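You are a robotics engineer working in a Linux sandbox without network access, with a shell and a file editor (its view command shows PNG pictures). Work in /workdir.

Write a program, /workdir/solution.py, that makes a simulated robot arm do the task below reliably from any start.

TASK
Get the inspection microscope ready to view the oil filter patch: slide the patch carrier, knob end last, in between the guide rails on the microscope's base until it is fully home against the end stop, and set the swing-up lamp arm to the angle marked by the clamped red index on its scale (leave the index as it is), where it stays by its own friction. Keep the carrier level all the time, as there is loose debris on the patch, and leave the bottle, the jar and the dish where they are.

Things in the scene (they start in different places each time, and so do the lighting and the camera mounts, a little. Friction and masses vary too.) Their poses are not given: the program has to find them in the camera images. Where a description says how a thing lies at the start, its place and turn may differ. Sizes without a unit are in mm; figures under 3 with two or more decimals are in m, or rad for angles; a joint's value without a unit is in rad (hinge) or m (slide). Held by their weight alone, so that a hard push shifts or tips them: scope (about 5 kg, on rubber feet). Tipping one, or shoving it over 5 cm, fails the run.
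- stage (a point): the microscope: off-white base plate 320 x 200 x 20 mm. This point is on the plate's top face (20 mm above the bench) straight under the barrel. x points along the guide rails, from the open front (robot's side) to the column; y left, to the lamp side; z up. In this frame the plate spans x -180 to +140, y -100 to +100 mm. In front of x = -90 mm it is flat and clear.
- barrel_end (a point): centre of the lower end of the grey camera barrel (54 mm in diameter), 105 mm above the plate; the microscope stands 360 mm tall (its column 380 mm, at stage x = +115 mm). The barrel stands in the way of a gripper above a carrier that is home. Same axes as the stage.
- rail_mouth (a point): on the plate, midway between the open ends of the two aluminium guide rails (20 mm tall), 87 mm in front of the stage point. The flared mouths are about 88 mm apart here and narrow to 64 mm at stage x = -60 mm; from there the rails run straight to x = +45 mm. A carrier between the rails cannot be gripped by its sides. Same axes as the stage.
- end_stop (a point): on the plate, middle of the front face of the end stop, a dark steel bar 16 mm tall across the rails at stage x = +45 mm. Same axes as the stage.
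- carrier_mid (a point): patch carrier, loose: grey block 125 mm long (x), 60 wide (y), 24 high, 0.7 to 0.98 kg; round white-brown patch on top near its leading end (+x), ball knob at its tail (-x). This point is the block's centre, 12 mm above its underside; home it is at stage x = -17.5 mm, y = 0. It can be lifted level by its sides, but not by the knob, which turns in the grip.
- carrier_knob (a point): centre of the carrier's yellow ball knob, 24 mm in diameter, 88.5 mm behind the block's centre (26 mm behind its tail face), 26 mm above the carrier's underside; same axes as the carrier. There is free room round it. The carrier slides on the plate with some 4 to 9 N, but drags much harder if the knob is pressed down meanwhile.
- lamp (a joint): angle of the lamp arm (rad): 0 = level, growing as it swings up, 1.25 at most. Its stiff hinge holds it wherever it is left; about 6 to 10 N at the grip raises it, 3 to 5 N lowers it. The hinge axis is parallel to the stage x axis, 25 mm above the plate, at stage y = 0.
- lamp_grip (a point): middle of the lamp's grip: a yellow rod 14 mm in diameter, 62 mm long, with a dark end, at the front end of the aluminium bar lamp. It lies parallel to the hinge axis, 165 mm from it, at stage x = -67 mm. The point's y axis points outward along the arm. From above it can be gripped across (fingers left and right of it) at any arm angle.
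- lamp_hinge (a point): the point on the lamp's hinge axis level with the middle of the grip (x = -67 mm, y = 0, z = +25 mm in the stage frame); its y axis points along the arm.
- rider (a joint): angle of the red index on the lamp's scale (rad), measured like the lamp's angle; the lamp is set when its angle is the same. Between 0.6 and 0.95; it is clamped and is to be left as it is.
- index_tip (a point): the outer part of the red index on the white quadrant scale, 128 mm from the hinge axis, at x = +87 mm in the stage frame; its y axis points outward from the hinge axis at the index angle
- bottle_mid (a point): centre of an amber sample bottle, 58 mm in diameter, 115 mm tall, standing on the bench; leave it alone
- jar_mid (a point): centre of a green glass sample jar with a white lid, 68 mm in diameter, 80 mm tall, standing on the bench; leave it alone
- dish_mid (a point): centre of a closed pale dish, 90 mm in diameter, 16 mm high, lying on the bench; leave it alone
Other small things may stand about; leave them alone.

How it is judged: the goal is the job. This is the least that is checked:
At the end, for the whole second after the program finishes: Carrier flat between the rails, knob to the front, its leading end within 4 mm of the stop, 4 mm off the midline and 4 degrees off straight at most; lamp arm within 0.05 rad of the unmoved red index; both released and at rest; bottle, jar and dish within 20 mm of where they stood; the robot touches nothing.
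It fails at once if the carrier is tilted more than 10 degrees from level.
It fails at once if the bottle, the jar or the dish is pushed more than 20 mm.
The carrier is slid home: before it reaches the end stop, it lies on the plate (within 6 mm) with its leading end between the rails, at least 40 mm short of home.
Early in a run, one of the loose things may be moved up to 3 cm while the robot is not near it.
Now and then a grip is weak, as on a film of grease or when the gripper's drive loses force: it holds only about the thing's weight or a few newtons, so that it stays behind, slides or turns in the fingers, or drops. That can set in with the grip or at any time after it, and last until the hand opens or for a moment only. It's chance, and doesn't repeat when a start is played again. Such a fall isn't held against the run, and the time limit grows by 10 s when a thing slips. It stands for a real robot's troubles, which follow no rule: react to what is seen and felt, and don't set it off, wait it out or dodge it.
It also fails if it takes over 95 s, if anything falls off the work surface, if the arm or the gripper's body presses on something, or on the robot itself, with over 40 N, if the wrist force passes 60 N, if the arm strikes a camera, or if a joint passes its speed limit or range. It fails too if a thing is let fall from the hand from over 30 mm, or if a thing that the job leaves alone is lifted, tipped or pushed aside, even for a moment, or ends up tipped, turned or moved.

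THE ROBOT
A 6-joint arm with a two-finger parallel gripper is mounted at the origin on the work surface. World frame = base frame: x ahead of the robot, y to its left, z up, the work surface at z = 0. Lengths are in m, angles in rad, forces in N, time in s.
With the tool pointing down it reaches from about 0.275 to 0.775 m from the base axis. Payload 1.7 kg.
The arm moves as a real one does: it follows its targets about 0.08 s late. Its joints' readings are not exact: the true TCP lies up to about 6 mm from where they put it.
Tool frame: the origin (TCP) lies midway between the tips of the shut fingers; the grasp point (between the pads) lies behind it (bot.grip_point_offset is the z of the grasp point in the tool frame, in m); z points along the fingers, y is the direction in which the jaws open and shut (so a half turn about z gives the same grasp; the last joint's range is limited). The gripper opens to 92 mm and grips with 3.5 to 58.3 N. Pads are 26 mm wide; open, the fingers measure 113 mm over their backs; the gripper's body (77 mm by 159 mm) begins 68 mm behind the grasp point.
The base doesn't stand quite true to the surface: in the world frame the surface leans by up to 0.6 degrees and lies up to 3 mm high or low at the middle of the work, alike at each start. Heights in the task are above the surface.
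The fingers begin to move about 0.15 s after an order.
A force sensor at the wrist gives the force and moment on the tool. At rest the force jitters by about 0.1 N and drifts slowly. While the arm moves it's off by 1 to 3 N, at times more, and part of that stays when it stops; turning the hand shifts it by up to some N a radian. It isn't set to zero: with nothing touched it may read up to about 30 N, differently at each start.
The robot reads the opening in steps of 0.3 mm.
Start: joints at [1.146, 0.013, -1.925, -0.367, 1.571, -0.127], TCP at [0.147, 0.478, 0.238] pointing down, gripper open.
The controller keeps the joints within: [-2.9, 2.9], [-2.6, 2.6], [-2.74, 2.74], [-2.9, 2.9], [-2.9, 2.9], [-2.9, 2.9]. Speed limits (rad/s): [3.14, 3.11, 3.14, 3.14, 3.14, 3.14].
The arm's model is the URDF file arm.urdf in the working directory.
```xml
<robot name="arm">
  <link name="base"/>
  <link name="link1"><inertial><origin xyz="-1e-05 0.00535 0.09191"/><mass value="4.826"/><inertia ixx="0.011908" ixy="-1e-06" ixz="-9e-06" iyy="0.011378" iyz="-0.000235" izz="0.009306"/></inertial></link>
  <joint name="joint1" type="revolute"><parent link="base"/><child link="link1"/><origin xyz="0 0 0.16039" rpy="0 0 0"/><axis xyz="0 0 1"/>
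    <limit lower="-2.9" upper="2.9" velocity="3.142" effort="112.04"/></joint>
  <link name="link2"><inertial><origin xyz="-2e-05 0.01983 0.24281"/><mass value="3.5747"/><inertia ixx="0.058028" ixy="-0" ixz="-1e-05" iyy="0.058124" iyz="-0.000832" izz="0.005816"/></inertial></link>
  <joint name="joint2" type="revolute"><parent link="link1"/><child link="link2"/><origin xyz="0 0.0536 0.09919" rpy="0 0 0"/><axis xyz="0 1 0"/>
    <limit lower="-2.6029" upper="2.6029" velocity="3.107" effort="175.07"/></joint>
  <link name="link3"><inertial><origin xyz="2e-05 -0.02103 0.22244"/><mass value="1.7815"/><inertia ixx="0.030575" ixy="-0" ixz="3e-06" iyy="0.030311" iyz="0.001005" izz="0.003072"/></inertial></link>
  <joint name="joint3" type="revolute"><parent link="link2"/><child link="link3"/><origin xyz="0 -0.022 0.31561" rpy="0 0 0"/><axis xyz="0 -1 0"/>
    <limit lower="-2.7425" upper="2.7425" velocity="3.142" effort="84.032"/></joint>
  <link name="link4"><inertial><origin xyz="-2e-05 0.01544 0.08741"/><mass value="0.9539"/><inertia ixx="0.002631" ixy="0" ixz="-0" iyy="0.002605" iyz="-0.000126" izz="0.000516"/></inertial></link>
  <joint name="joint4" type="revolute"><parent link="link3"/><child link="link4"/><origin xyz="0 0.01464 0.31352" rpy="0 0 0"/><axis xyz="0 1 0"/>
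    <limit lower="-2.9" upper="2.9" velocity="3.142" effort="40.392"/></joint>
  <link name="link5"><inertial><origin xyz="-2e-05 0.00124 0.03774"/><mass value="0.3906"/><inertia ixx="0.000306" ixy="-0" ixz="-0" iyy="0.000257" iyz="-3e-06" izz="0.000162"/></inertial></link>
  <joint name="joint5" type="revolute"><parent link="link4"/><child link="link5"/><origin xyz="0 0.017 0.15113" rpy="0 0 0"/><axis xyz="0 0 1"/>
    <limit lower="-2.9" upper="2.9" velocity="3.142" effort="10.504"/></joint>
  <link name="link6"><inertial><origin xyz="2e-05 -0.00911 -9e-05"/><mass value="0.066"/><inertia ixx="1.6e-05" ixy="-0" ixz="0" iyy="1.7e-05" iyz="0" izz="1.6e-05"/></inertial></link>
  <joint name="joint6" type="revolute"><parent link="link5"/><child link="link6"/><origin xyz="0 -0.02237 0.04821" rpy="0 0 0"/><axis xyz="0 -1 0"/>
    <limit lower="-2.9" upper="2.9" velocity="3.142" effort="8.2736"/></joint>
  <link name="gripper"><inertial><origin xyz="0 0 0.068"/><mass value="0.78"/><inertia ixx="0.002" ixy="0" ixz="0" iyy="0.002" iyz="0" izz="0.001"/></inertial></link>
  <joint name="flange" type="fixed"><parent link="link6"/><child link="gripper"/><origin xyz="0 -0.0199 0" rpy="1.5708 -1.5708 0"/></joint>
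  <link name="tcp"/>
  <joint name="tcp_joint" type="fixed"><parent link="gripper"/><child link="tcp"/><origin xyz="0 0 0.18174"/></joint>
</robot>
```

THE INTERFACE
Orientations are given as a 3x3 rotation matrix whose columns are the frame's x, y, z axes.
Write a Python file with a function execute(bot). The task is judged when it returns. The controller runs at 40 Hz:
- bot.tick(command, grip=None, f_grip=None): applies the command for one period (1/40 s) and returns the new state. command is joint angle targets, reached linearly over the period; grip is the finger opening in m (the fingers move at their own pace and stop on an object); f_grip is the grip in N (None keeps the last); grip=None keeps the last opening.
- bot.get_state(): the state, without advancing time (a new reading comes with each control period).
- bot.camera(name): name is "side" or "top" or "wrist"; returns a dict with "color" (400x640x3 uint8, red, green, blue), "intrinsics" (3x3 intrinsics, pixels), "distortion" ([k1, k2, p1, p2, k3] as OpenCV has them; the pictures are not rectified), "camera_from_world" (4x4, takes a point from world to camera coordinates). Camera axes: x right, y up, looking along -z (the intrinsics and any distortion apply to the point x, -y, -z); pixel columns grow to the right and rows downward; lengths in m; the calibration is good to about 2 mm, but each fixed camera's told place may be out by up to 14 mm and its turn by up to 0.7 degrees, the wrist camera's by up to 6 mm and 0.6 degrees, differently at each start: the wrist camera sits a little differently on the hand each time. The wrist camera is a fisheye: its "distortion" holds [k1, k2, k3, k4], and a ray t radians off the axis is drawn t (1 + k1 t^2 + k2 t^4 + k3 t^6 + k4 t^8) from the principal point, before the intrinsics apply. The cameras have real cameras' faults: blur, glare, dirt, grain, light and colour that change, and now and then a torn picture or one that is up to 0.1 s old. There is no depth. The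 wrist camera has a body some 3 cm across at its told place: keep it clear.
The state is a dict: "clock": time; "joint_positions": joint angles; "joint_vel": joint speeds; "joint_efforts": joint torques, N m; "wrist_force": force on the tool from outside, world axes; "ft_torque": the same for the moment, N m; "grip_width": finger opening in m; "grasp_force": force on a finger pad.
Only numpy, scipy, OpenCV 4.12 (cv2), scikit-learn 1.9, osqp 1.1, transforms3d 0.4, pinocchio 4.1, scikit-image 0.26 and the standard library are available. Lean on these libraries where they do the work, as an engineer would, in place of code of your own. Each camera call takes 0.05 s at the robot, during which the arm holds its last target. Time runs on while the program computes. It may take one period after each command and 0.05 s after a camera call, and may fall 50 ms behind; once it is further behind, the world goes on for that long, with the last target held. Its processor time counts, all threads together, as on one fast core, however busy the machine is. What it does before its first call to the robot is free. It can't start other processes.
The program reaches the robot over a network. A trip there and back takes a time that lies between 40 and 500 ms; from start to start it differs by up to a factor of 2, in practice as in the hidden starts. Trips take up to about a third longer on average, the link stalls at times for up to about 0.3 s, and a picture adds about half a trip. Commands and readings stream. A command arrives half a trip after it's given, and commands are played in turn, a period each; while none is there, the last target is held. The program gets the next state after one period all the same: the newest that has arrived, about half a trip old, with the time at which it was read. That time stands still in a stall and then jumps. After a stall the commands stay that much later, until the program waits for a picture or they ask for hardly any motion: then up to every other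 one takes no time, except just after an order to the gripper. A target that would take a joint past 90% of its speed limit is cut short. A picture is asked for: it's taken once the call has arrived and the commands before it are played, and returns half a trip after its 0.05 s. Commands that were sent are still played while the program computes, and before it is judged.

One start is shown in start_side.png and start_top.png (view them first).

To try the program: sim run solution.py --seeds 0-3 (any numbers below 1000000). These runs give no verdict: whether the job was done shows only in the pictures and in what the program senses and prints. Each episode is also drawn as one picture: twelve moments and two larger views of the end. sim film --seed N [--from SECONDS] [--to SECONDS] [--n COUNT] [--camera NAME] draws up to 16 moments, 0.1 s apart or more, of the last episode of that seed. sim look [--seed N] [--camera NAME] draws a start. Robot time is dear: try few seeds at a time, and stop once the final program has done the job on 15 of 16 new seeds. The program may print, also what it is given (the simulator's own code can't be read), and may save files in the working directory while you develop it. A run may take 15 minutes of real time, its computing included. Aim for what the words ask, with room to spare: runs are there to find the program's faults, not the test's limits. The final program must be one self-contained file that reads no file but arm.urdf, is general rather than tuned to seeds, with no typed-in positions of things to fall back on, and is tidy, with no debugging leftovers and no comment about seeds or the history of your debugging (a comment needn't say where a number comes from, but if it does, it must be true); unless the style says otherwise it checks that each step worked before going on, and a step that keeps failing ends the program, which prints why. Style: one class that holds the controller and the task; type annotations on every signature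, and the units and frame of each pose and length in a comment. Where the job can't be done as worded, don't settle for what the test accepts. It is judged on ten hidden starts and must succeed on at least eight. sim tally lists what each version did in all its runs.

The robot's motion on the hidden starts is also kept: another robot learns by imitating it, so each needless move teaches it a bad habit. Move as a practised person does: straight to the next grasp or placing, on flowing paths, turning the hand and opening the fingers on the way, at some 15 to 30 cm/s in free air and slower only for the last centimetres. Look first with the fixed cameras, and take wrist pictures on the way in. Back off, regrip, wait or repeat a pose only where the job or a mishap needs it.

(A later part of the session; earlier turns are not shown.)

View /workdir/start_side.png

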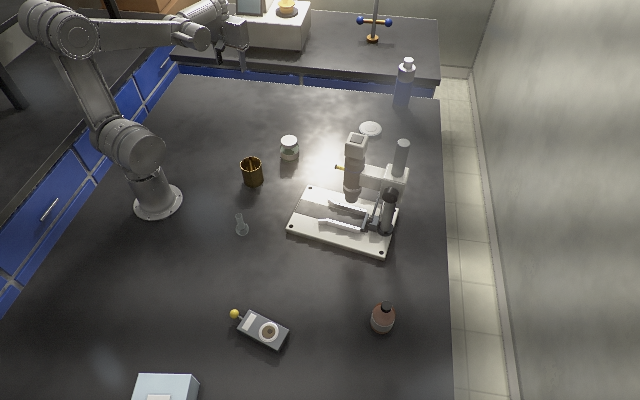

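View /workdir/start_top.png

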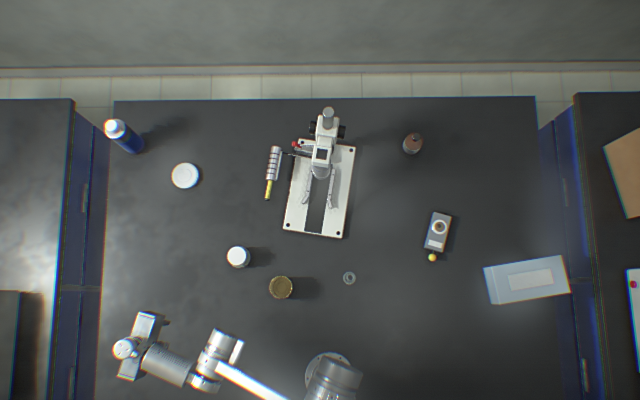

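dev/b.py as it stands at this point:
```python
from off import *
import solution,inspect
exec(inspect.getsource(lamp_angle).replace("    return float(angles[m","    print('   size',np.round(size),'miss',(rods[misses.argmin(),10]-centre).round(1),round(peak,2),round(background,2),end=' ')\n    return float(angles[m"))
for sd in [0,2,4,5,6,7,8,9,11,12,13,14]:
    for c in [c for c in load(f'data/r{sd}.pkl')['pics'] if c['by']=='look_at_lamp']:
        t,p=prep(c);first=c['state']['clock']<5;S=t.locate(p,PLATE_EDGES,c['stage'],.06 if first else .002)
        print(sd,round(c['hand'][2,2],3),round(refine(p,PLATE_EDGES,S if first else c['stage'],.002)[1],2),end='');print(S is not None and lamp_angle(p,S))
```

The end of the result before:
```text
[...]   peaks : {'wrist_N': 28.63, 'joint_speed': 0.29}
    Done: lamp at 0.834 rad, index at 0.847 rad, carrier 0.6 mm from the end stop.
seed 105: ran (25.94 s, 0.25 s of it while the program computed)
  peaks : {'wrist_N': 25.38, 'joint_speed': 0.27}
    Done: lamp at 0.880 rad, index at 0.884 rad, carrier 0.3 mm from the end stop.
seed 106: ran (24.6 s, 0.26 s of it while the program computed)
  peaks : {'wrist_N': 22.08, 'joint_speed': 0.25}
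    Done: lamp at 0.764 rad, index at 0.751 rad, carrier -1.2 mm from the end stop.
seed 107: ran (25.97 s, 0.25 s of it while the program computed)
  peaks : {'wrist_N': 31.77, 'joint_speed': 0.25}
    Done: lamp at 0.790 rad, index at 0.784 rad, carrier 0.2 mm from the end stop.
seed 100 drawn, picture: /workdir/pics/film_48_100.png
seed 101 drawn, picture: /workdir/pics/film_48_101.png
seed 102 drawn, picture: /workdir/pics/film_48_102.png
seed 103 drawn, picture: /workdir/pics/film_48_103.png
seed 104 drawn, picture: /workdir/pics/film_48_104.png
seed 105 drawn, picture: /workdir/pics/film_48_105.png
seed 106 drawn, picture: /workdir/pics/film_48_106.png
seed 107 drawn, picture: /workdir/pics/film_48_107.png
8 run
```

```bash
cd /workdir; sim run solution.py --seeds 108-115 | sed 's/(forces smoothed.*limit)//' | grep -v -E "printed:|drawn"; python - <<'E'
import cv2,glob,numpy as np
W=[];S=[]
for s in range(100,116):
    im=cv2.imread(sorted(glob.glob(f'pics/film_*_{s}.png'))[-1])
    a=np.hstack([im[690:960,220:410],cv2.resize(im[785:965,790:983],(290,270),interpolation=cv2.INTER_CUBIC)]);W.append(cv2.putText(a,str(s),(195,20),0,.6,(0,255,0),2))
    S.append(cv2.resize(np.hstack([im[45:225,70:230],im[495:675,970:1130]]),None,fx=1.5,fy=1.5,interpolation=cv2.INTER_CUBIC))
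for n,L in(('a0',W),('a1',S)):cv2.imwrite(f'pics/{n}.png',np.vstack([np.hstack(L[i:i+4]) for i in range(0,16,4)]))
E
sim tally | tail -30
```

View /workdir/pics/a0.png

View /workdir/pics/a1.png

```text
seed 108: ran (26.19 s, 0.26 s of it while the program computed)
  peaks : {'wrist_N': 24.36, 'joint_speed': 0.27}
    Done: lamp at 0.652 rad, index at 0.642 rad, carrier 0.5 mm from the end stop.
seed 109: ran (25.5 s, 0.28 s of it while the program computed)
  peaks : {'wrist_N': 24.52, 'joint_speed': 0.27}
    Done: lamp at 0.818 rad, index at 0.829 rad, carrier -0.0 mm from the end stop.
seed 110: ran (26.63 s, 0.27 s of it while the program computed)
  peaks : {'wrist_N': 22.82, 'joint_speed': 0.29}
    The carrier is not yet in the rail mouth: gripping it again.
    Done: lamp at 0.766 rad, index at 0.767 rad, carrier 0.2 mm from the end stop.
seed 111: ran (24.97 s, 0.28 s of it while the program computed)
  peaks : {'wrist_N': 25.9, 'joint_speed': 0.29}
    Done: lamp at 0.922 rad, index at 0.902 rad, carrier 0.6 mm from the end stop.
seed 112: ran (25.98 s, 0.24 s of it while the program computed)
  peaks : {'wrist_N': 27.12, 'joint_speed': 0.31}
    Done: lamp at 0.680 rad, index at 0.680 rad, carrier -0.7 mm from the end stop.
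seed 113: ran (24.8 s, 0.25 s of it while the program computed)
  peaks : {'wrist_N': 27.61, 'joint_speed': 0.27}
    Done: lamp at 0.938 rad, index at 0.936 rad, carrier -1.1 mm from the end stop.
seed 114: ran (24.37 s, 0.25 s of it while the program computed)
  peaks : {'wrist_N': 22.13, 'joint_speed': 0.26}
    Done: lamp at 0.750 rad, index at 0.753 rad, carrier 0.5 mm from the end stop.
seed 115: ran (24.59 s, 0.26 s of it while the program computed)
  peaks : {'wrist_N': 26.92, 'joint_speed': 0.26}
    Done: lamp at 0.922 rad, index at 0.915 rad, carrier 0.6 mm from the end stop.
8 run
versions 1-3: 18 runs
version 4, dev/logged.py: 1 runs, on seeds 3; peak wrist force 13 N, highest fall 0 mm, largest shift of a thing to be left alone 0 mm
version 5, dev/logged.py: 1 runs, on seeds 3; peak wrist force 30 N, highest fall 0 mm, largest shift of a thing to be left alone 0 mm
version 6, dev/logged.py: 4 runs, on seeds 0-1,9,11; peak wrist force 22 N, highest fall 0 mm, largest shift of a thing to be left alone 2 mm
version 7, dev/logged.py: 4 runs, on seeds 0,9,11-12; peak wrist force 25 N, highest fall 0 mm, largest shift of a thing to be left alone 3 mm
version 8, dev/logged.py: 6 runs, on seeds 2,4-8; peak wrist force 29 N, highest fall 0 mm, largest shift of a thing to be left alone 2 mm
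version 9, dev/logged.py: 1 runs, on seeds 10; peak wrist force 17 N, highest fall 0 mm, largest shift of a thing to be left alone 2 mm
version 10, dev/logged.py: 1 runs, on seeds 13; peak wrist force 24 N, highest fall 0 mm, largest shift of a thing to be left alone 2 mm
version 11, dev/logged.py: 1 runs, on seeds 14; peak wrist force 32 N, highest fall 0 mm, largest shift of a thing to be left alone 1 mm
version 12, dev/logged.py: 1 runs, on seeds 14; peak wrist force 25 N, highest fall 5 mm, largest shift of a thing to be left alone 1 mm
version 13, dev/logged.py: 1 runs, on seeds 14; peak wrist force 31 N, highest fall 7 mm, largest shift of a thing to be left alone 1 mm
version 14, dev/logged.py: 1 runs, on seeds 14; peak wrist force 27 N, highest fall 0 mm, largest shift of a thing to be left alone 1 mm
version 15, solution.py as it stands: 16 runs, on seeds 100-115; peak wrist force 32 N, highest fall 0 mm, largest shift of a thing to be left alone 5 mm
```

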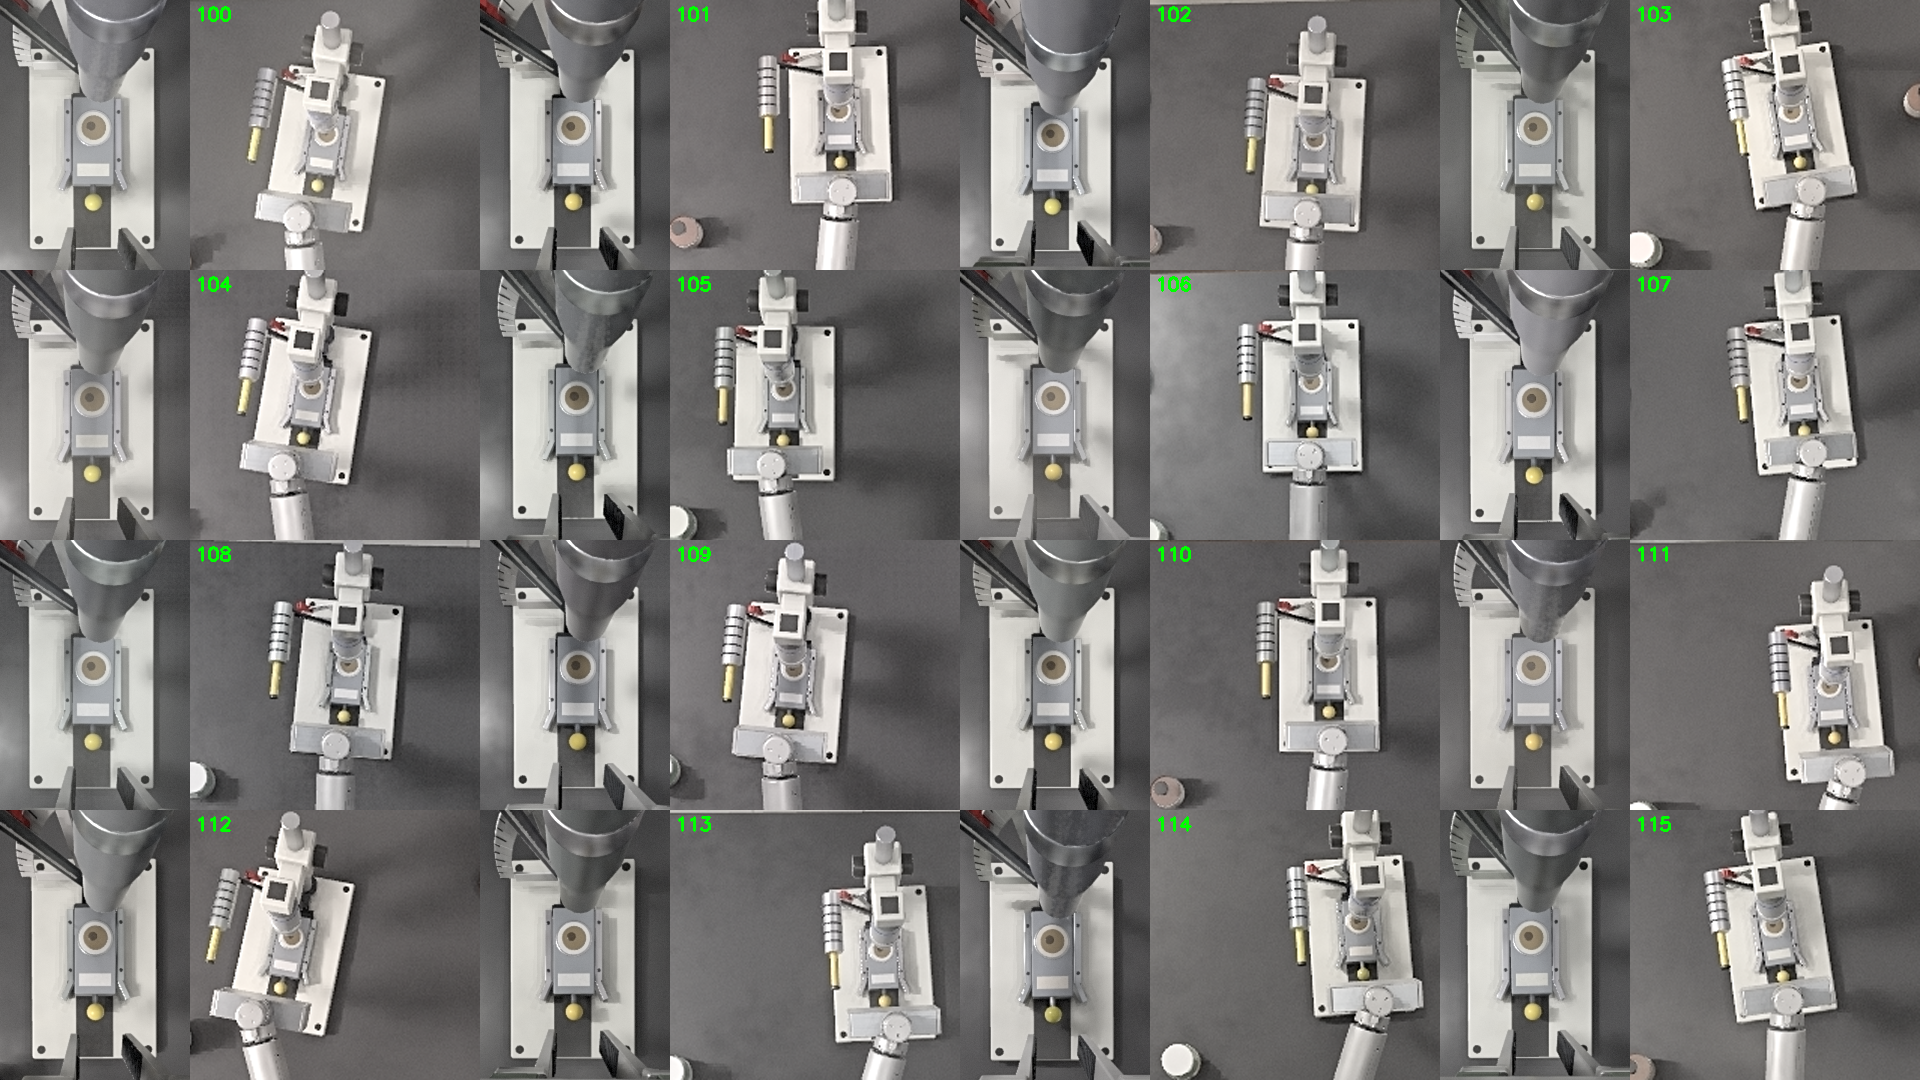

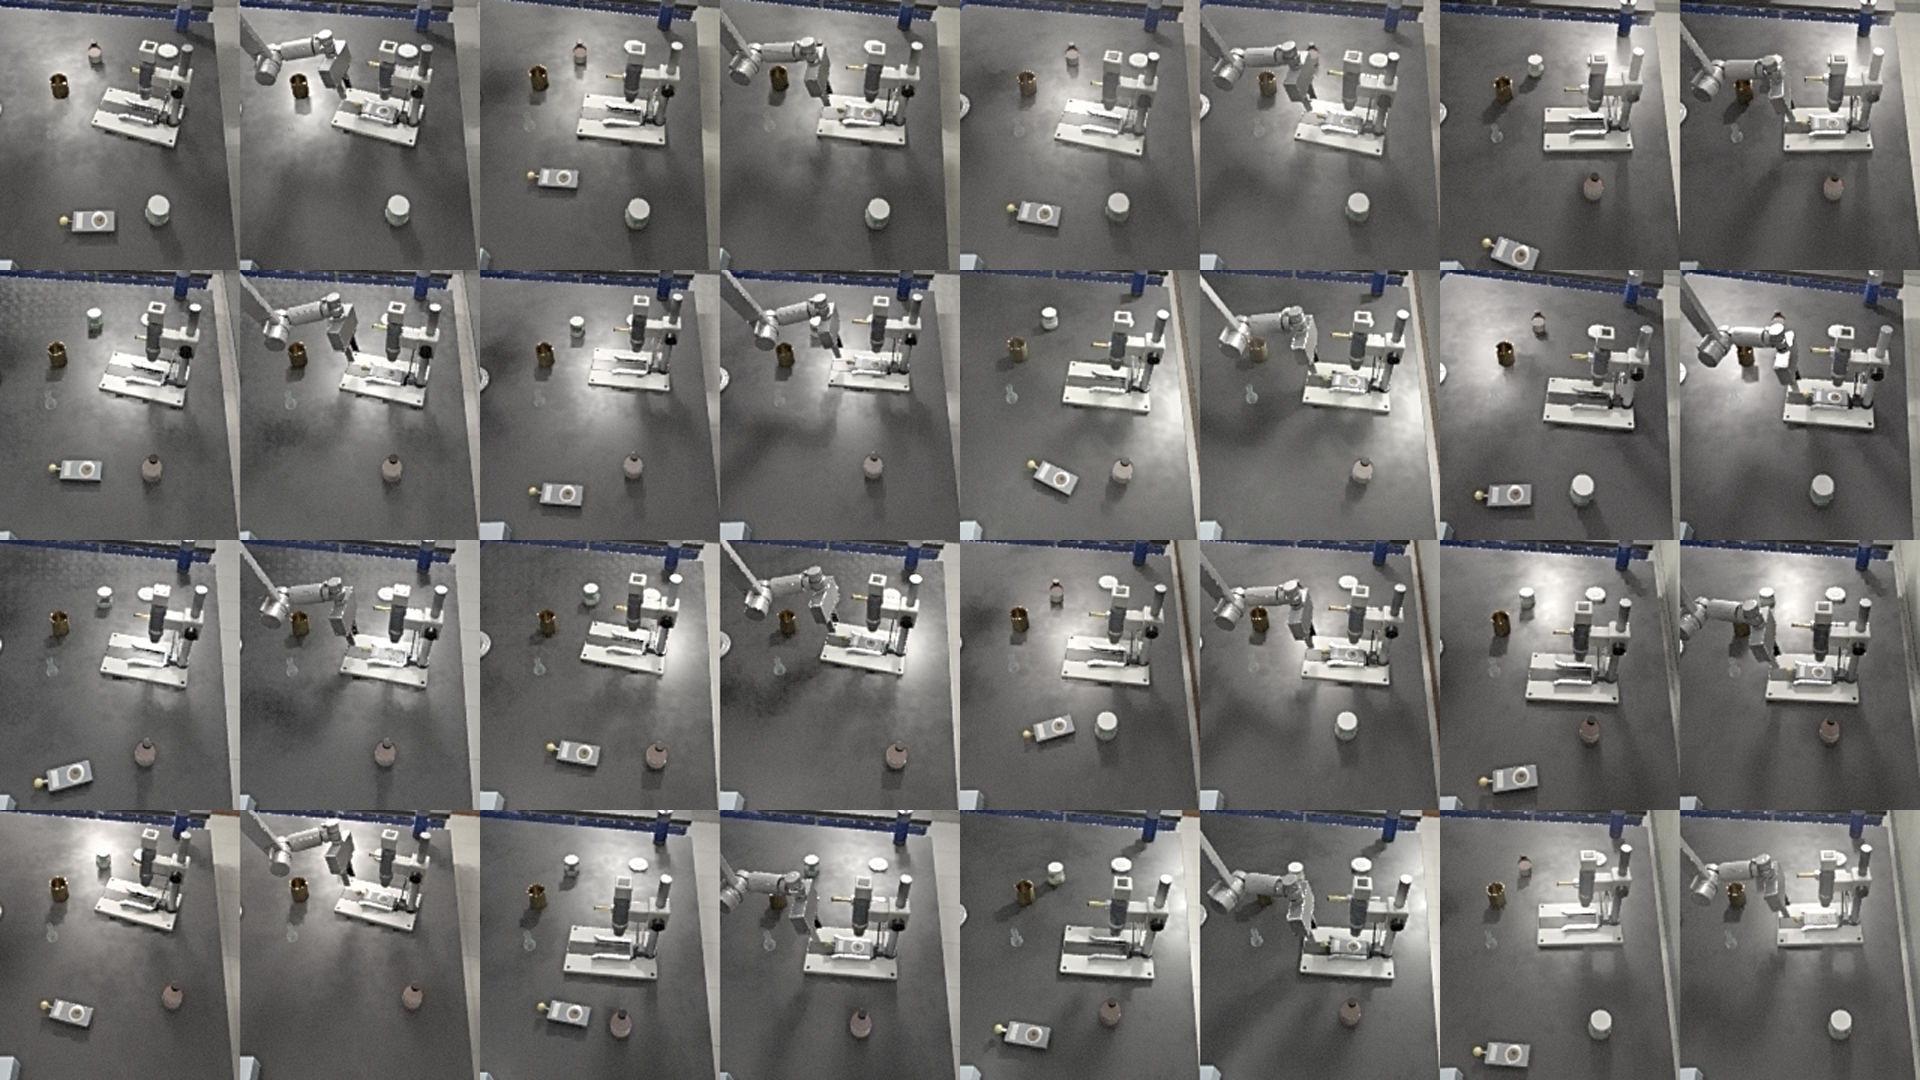

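```bash
cd /workdir; for s in $(seq 100 115); do sim film --seed $s --n 4 --camera top | tail -1; done | tee data/films.txt | tail -2; python -c "
import cv2;print(cv2.imread(open('data/films.txt').read().split()[-1]).shape)"; sim film --seed 110 --from 11.8 --to 14.2 --n 12 --camera wrist
```

```text
picture: /workdir/pics/part_14_114.png
picture: /workdir/pics/part_15_115.png
(900, 1200, 3)
picture: /workdir/pics/part_16_110.png
```

```bash
cd /workdir; cat > dev/b.py <<'E'
import cv2,numpy as np
L=[]
for s,l in zip(range(100,116),open('data/films.txt')):
    im=cv2.imread(l.split()[-1]);a,b=[cv2.cvtColor(x,cv2.COLOR_BGR2GRAY).astype('f4') for x in(im[:450,:600],im[450:,600:])]
    d=(b-a);d-=cv2.GaussianBlur(d,(0,0),4);o=np.clip(np.dstack([a*.5+4*np.maximum(d,0),a*.5,a*.5+4*np.maximum(-d,0)]),0,255).astype('u1')[100:370,70:550].copy()
    L.append(cv2.putText(o,str(s),(5,20),0,.6,(0,255,0),2))
cv2.imwrite('pics/a.png',np.vstack([np.hstack(L[i:i+4]) for i in range(0,16,4)]))
E
python dev/b.py
```

View /workdir/pics/a.png

View /workdir/pics/part_16_110.png

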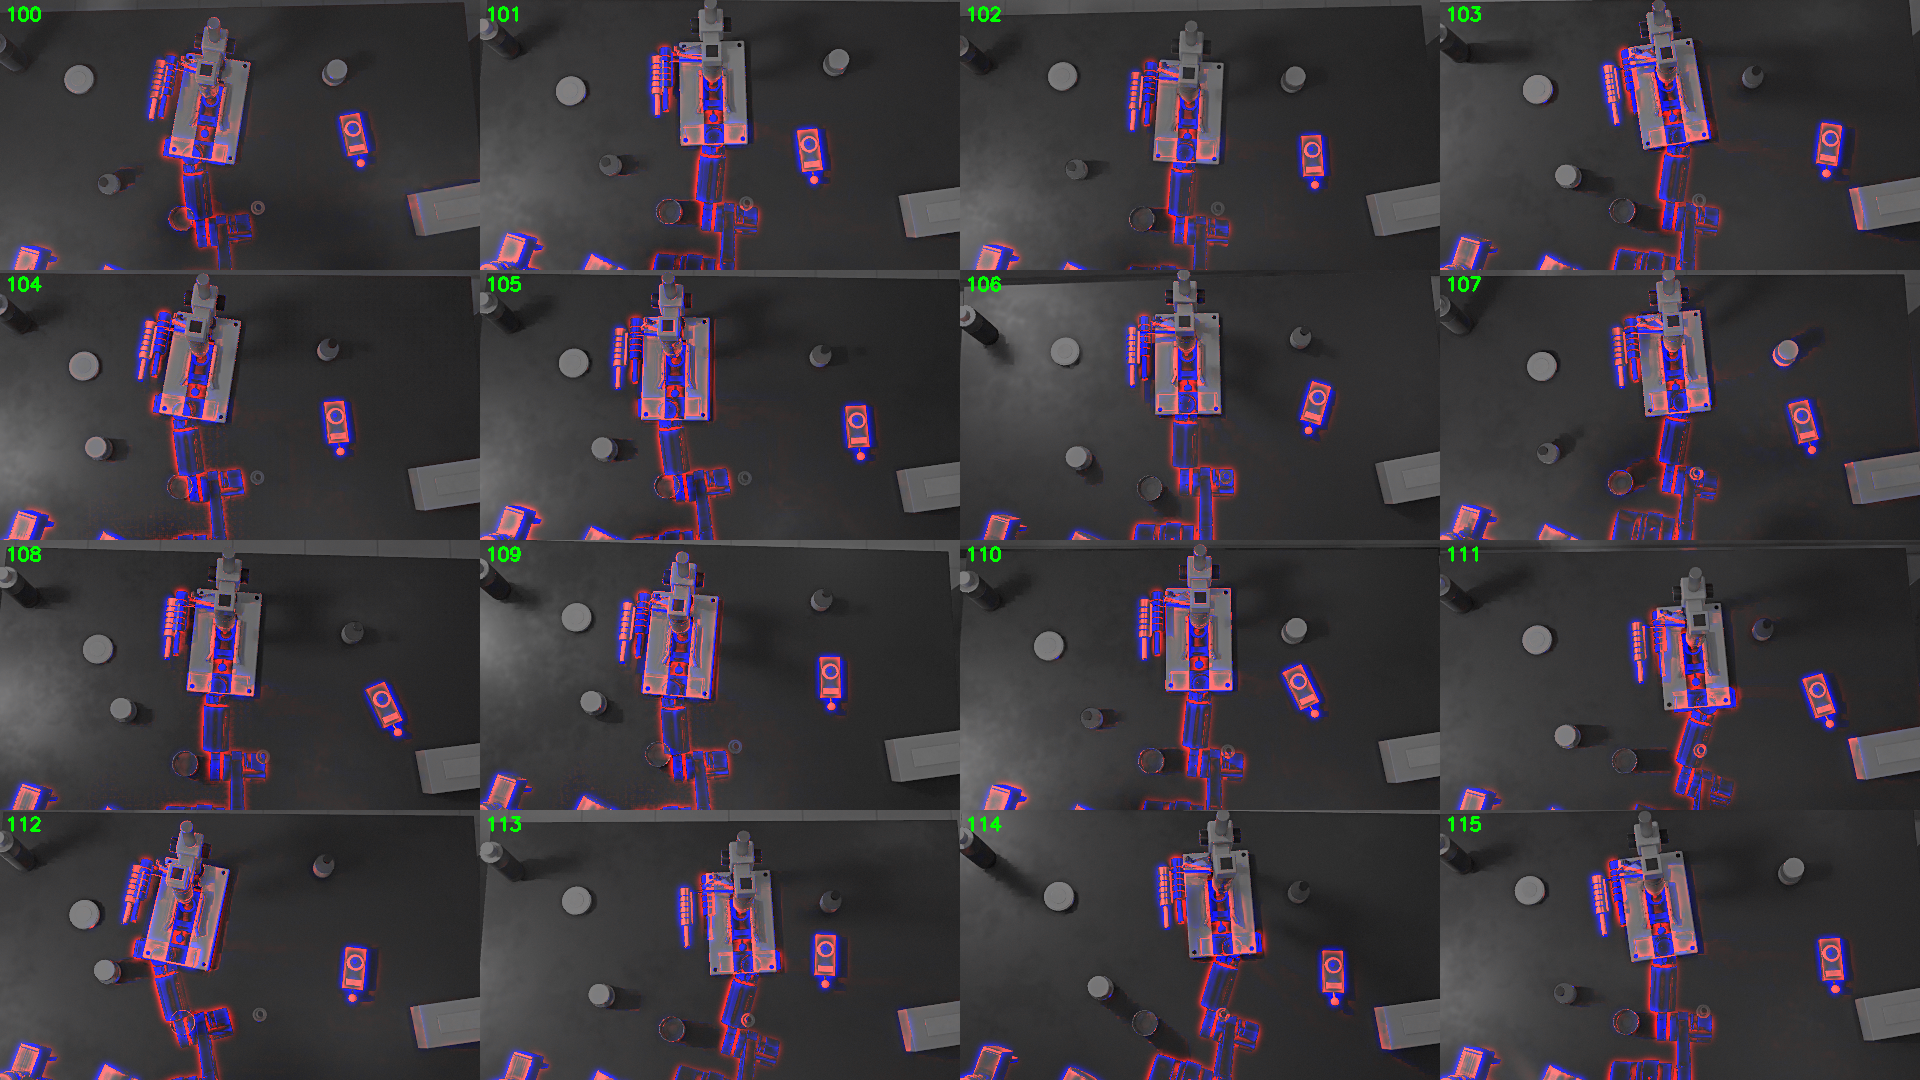

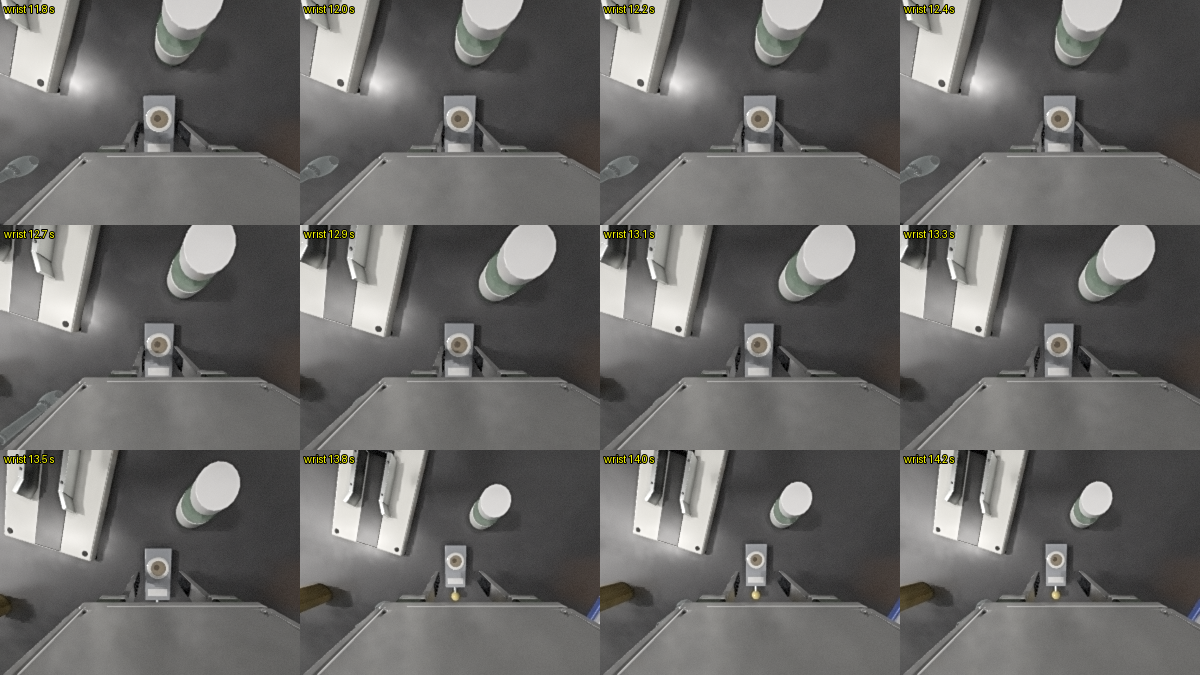

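```bash
cd /workdir; for r in "0 6" "8 14" "16 22"; do set -- $r; sim film --seed 107 --from $1 --to $2 --n 4 --camera top | tail -1; done > data/f107.txt; cat > dev/b.py <<'E'
import cv2,numpy as np
t=0;L=[]
for l in open('data/f107.txt'):
    im=cv2.imread(l.split()[-1])
    for r in(0,450):
        for c in(0,600):
            f=im[r:r+450,c:c+600];g=cv2.resize(f[160:208,392:440,1].astype('f4'),None,fx=8,fy=8,interpolation=cv2.INTER_CUBIC)
            y,x=np.nonzero(g>np.median(g)+.7*(np.percentile(g,97)-np.median(g)));print(t,(np.array([x.mean(),y.mean()])/8).round(2),len(x))
            L.append(cv2.putText(f[100:370,220:540].copy(),f'{t}s',(5,20),0,.6,(0,255,0),2));t+=2
cv2.imwrite('pics/a.png',np.vstack([np.hstack(L[i:i+4]) for i in(0,4,8)]))
E
python dev/b.py
```

View /workdir/pics/a.png

```text
0 [24.41 21.52] 23368
2 [24.49 21.48] 23285
4 [24.54 21.37] 23164
6 [24.4  21.51] 23441
8 [24.95 20.93] 21983
10 [24.41 21.53] 23380
12 [24.43 21.52] 23322
14 [24.42 21.51] 23364
16 [25.55 20.38] 20792
18 [25.75 20.41] 20631
20 [24.58 20.99] 22454
22 [24.95 21.11] 22251
```

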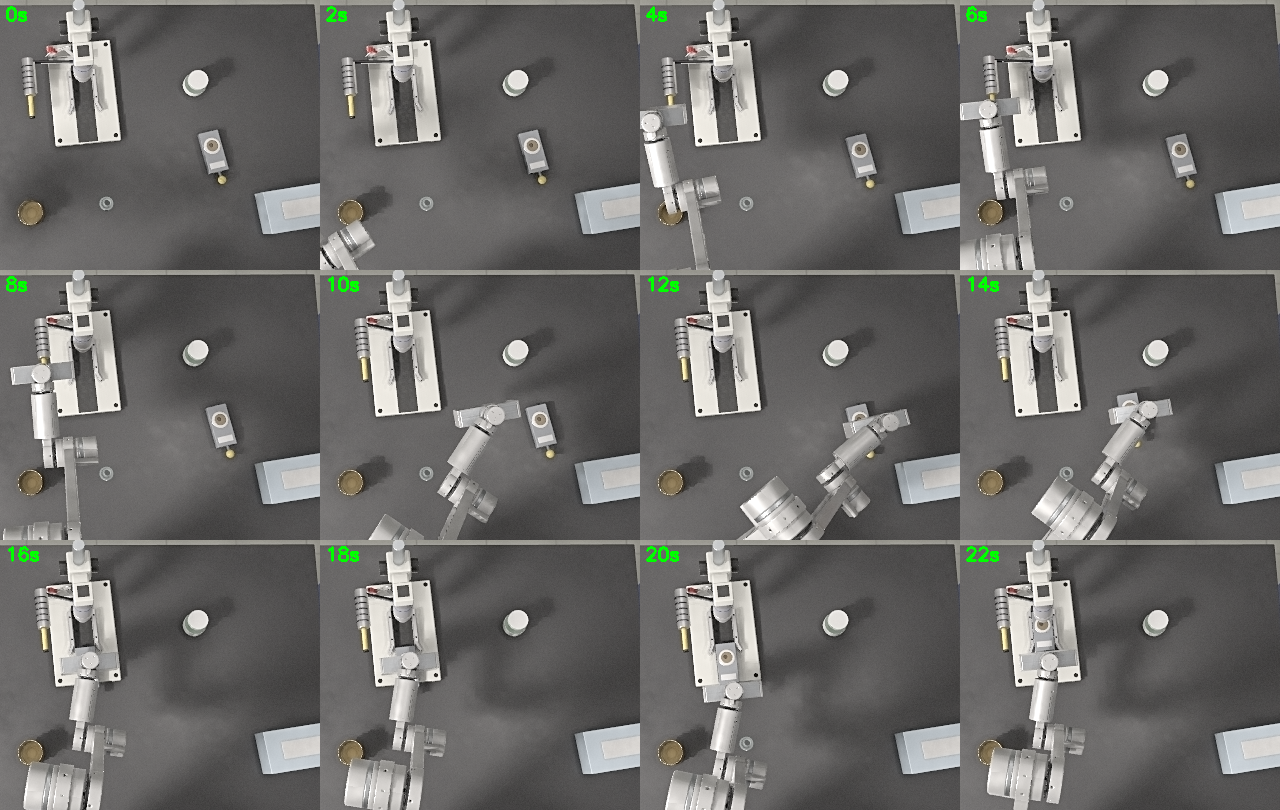

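```bash
cd /workdir; cat > dev/b.py <<'E'
import cv2,numpy as np
from skimage.registration import phase_cross_correlation as pc
for s,l in zip(range(100,116),open('data/films.txt')):
    im=cv2.cvtColor(cv2.imread(l.split()[-1]),cv2.COLOR_BGR2GRAY);F=[im[r:r+450,c:c+600] for r in(0,450) for c in(0,600)];a=F[0]
    def sh(x,y,h):
        w=np.outer(*[np.hanning(2*h)]*2)**.5;g=lambda f:cv2.Laplacian(cv2.GaussianBlur(f.astype('f4'),(0,0),.8),-1)[y-h:y+h,x-h:x+h]*w
        return '/'.join('%.1f'%(3.1*np.linalg.norm(pc(g(a),g(f),upsample_factor=20,normalization=None)[0])) for f in F[1:])
    C=cv2.HoughCircles(a,cv2.HOUGH_GRADIENT,1,25,param1=90,param2=17,minRadius=6,maxRadius=16)[0]
    print(s,'scope',sh(305,150,32),*['(%d,%d) %s'%(x,y,sh(int(x),int(y),20)) for x,y,r in C if 140<y<300 and (120<x<225 or (360<x<450 and y<215))])
E
python dev/b.py; rm -rf __pycache__
```

```text
100 scope 0.7/0.6/0.6 (177,283) 0.0/0.0/0.0 (403,171) 0.2/0.0/0.0 (147,179) 0.0/0.2/0.0
101 scope 0.0/0.0/0.0 (160,190) 0.0/0.0/0.0 (426,160) 0.0/0.0/0.0 (199,265) 0.0/0.0/0.0
102 scope 0.0/0.0/0.0 (173,176) 0.0/0.0/0.0 (405,175) 0.0/0.0/0.0 (185,270) 0.0/0.2/0.0
103 scope 0.6/0.6/0.6 (166,188) 0.0/0.0/0.0 (195,275) 0.0/0.0/0.0 (382,175) 0.0/0.0/0.0
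104 scope 0.4/0.4/0.4 (154,196) 0.2/0.0/0.0 (164,277) 0.0/0.0/0.0 (398,177) 0.0/0.0/0.0
105 scope 1.4/1.4/1.4 (191,277) 0.0/0.0/0.0 (162,192) 0.0/0.0/0.0 (410,186) 0.0/0.2/0.0
106 scope 0.2/0.2/0.2 (188,287) 0.0/0.0/0.0 (174,181) 0.0/0.0/0.0 (408,167) 0.0/0.0/0.0
107 scope 0.3/0.5/0.5 (171,195) 0.0/0.0/0.0 (417,179) 0.2/0.2/0.3 (176,282) 0.0/0.0/0.0
108 scope 0.2/0.2/0.2 (167,208) 0.0/0.0/0.0 (423,191) 0.0/0.0/0.0 (191,269) 0.0/0.0/0.0
109 scope 1.9/1.7/1.9 (165,176) 0.0/0.0/0.0 (185,263) 0.0/0.0/0.2 (411,159) 0.0/0.0/0.0
110 scope 1.2/1.2/1.2 (157,205) 0.0/0.0/0.0 (401,192) 0.0/0.0/0.0 (200,277) 0.0/0.0/0.0
111 scope 0.2/0.2/0.2 (166,199) 0.0/0.0/0.0 (197,295) 0.0/0.0/0.0 (392,188) 0.2/0.2/0.2
112 scope 1.2/1.2/1.2 (154,203) 0.0/0.0/0.0 (173,259) 0.3/0.0/0.0 (394,153) 0.2/0.0/0.0
113 scope 0.2/0.2/0.2 (165,189) 0.0/0.0/0.0 (189,285) 0.0/0.0/0.0 (420,190) 0.0/0.0/0.0
114 scope 0.2/0.2/0.2 (409,179) 0.0/0.0/0.0 (167,186) 0.0/0.0/0.0 (210,277) 0.0/0.0/0.0
115 scope 0.0/0.0/0.0 (159,180) 0.0/0.0/0.0 (423,157) 0.0/0.0/0.0 (192,282) 0.0/0.0/0.0
```

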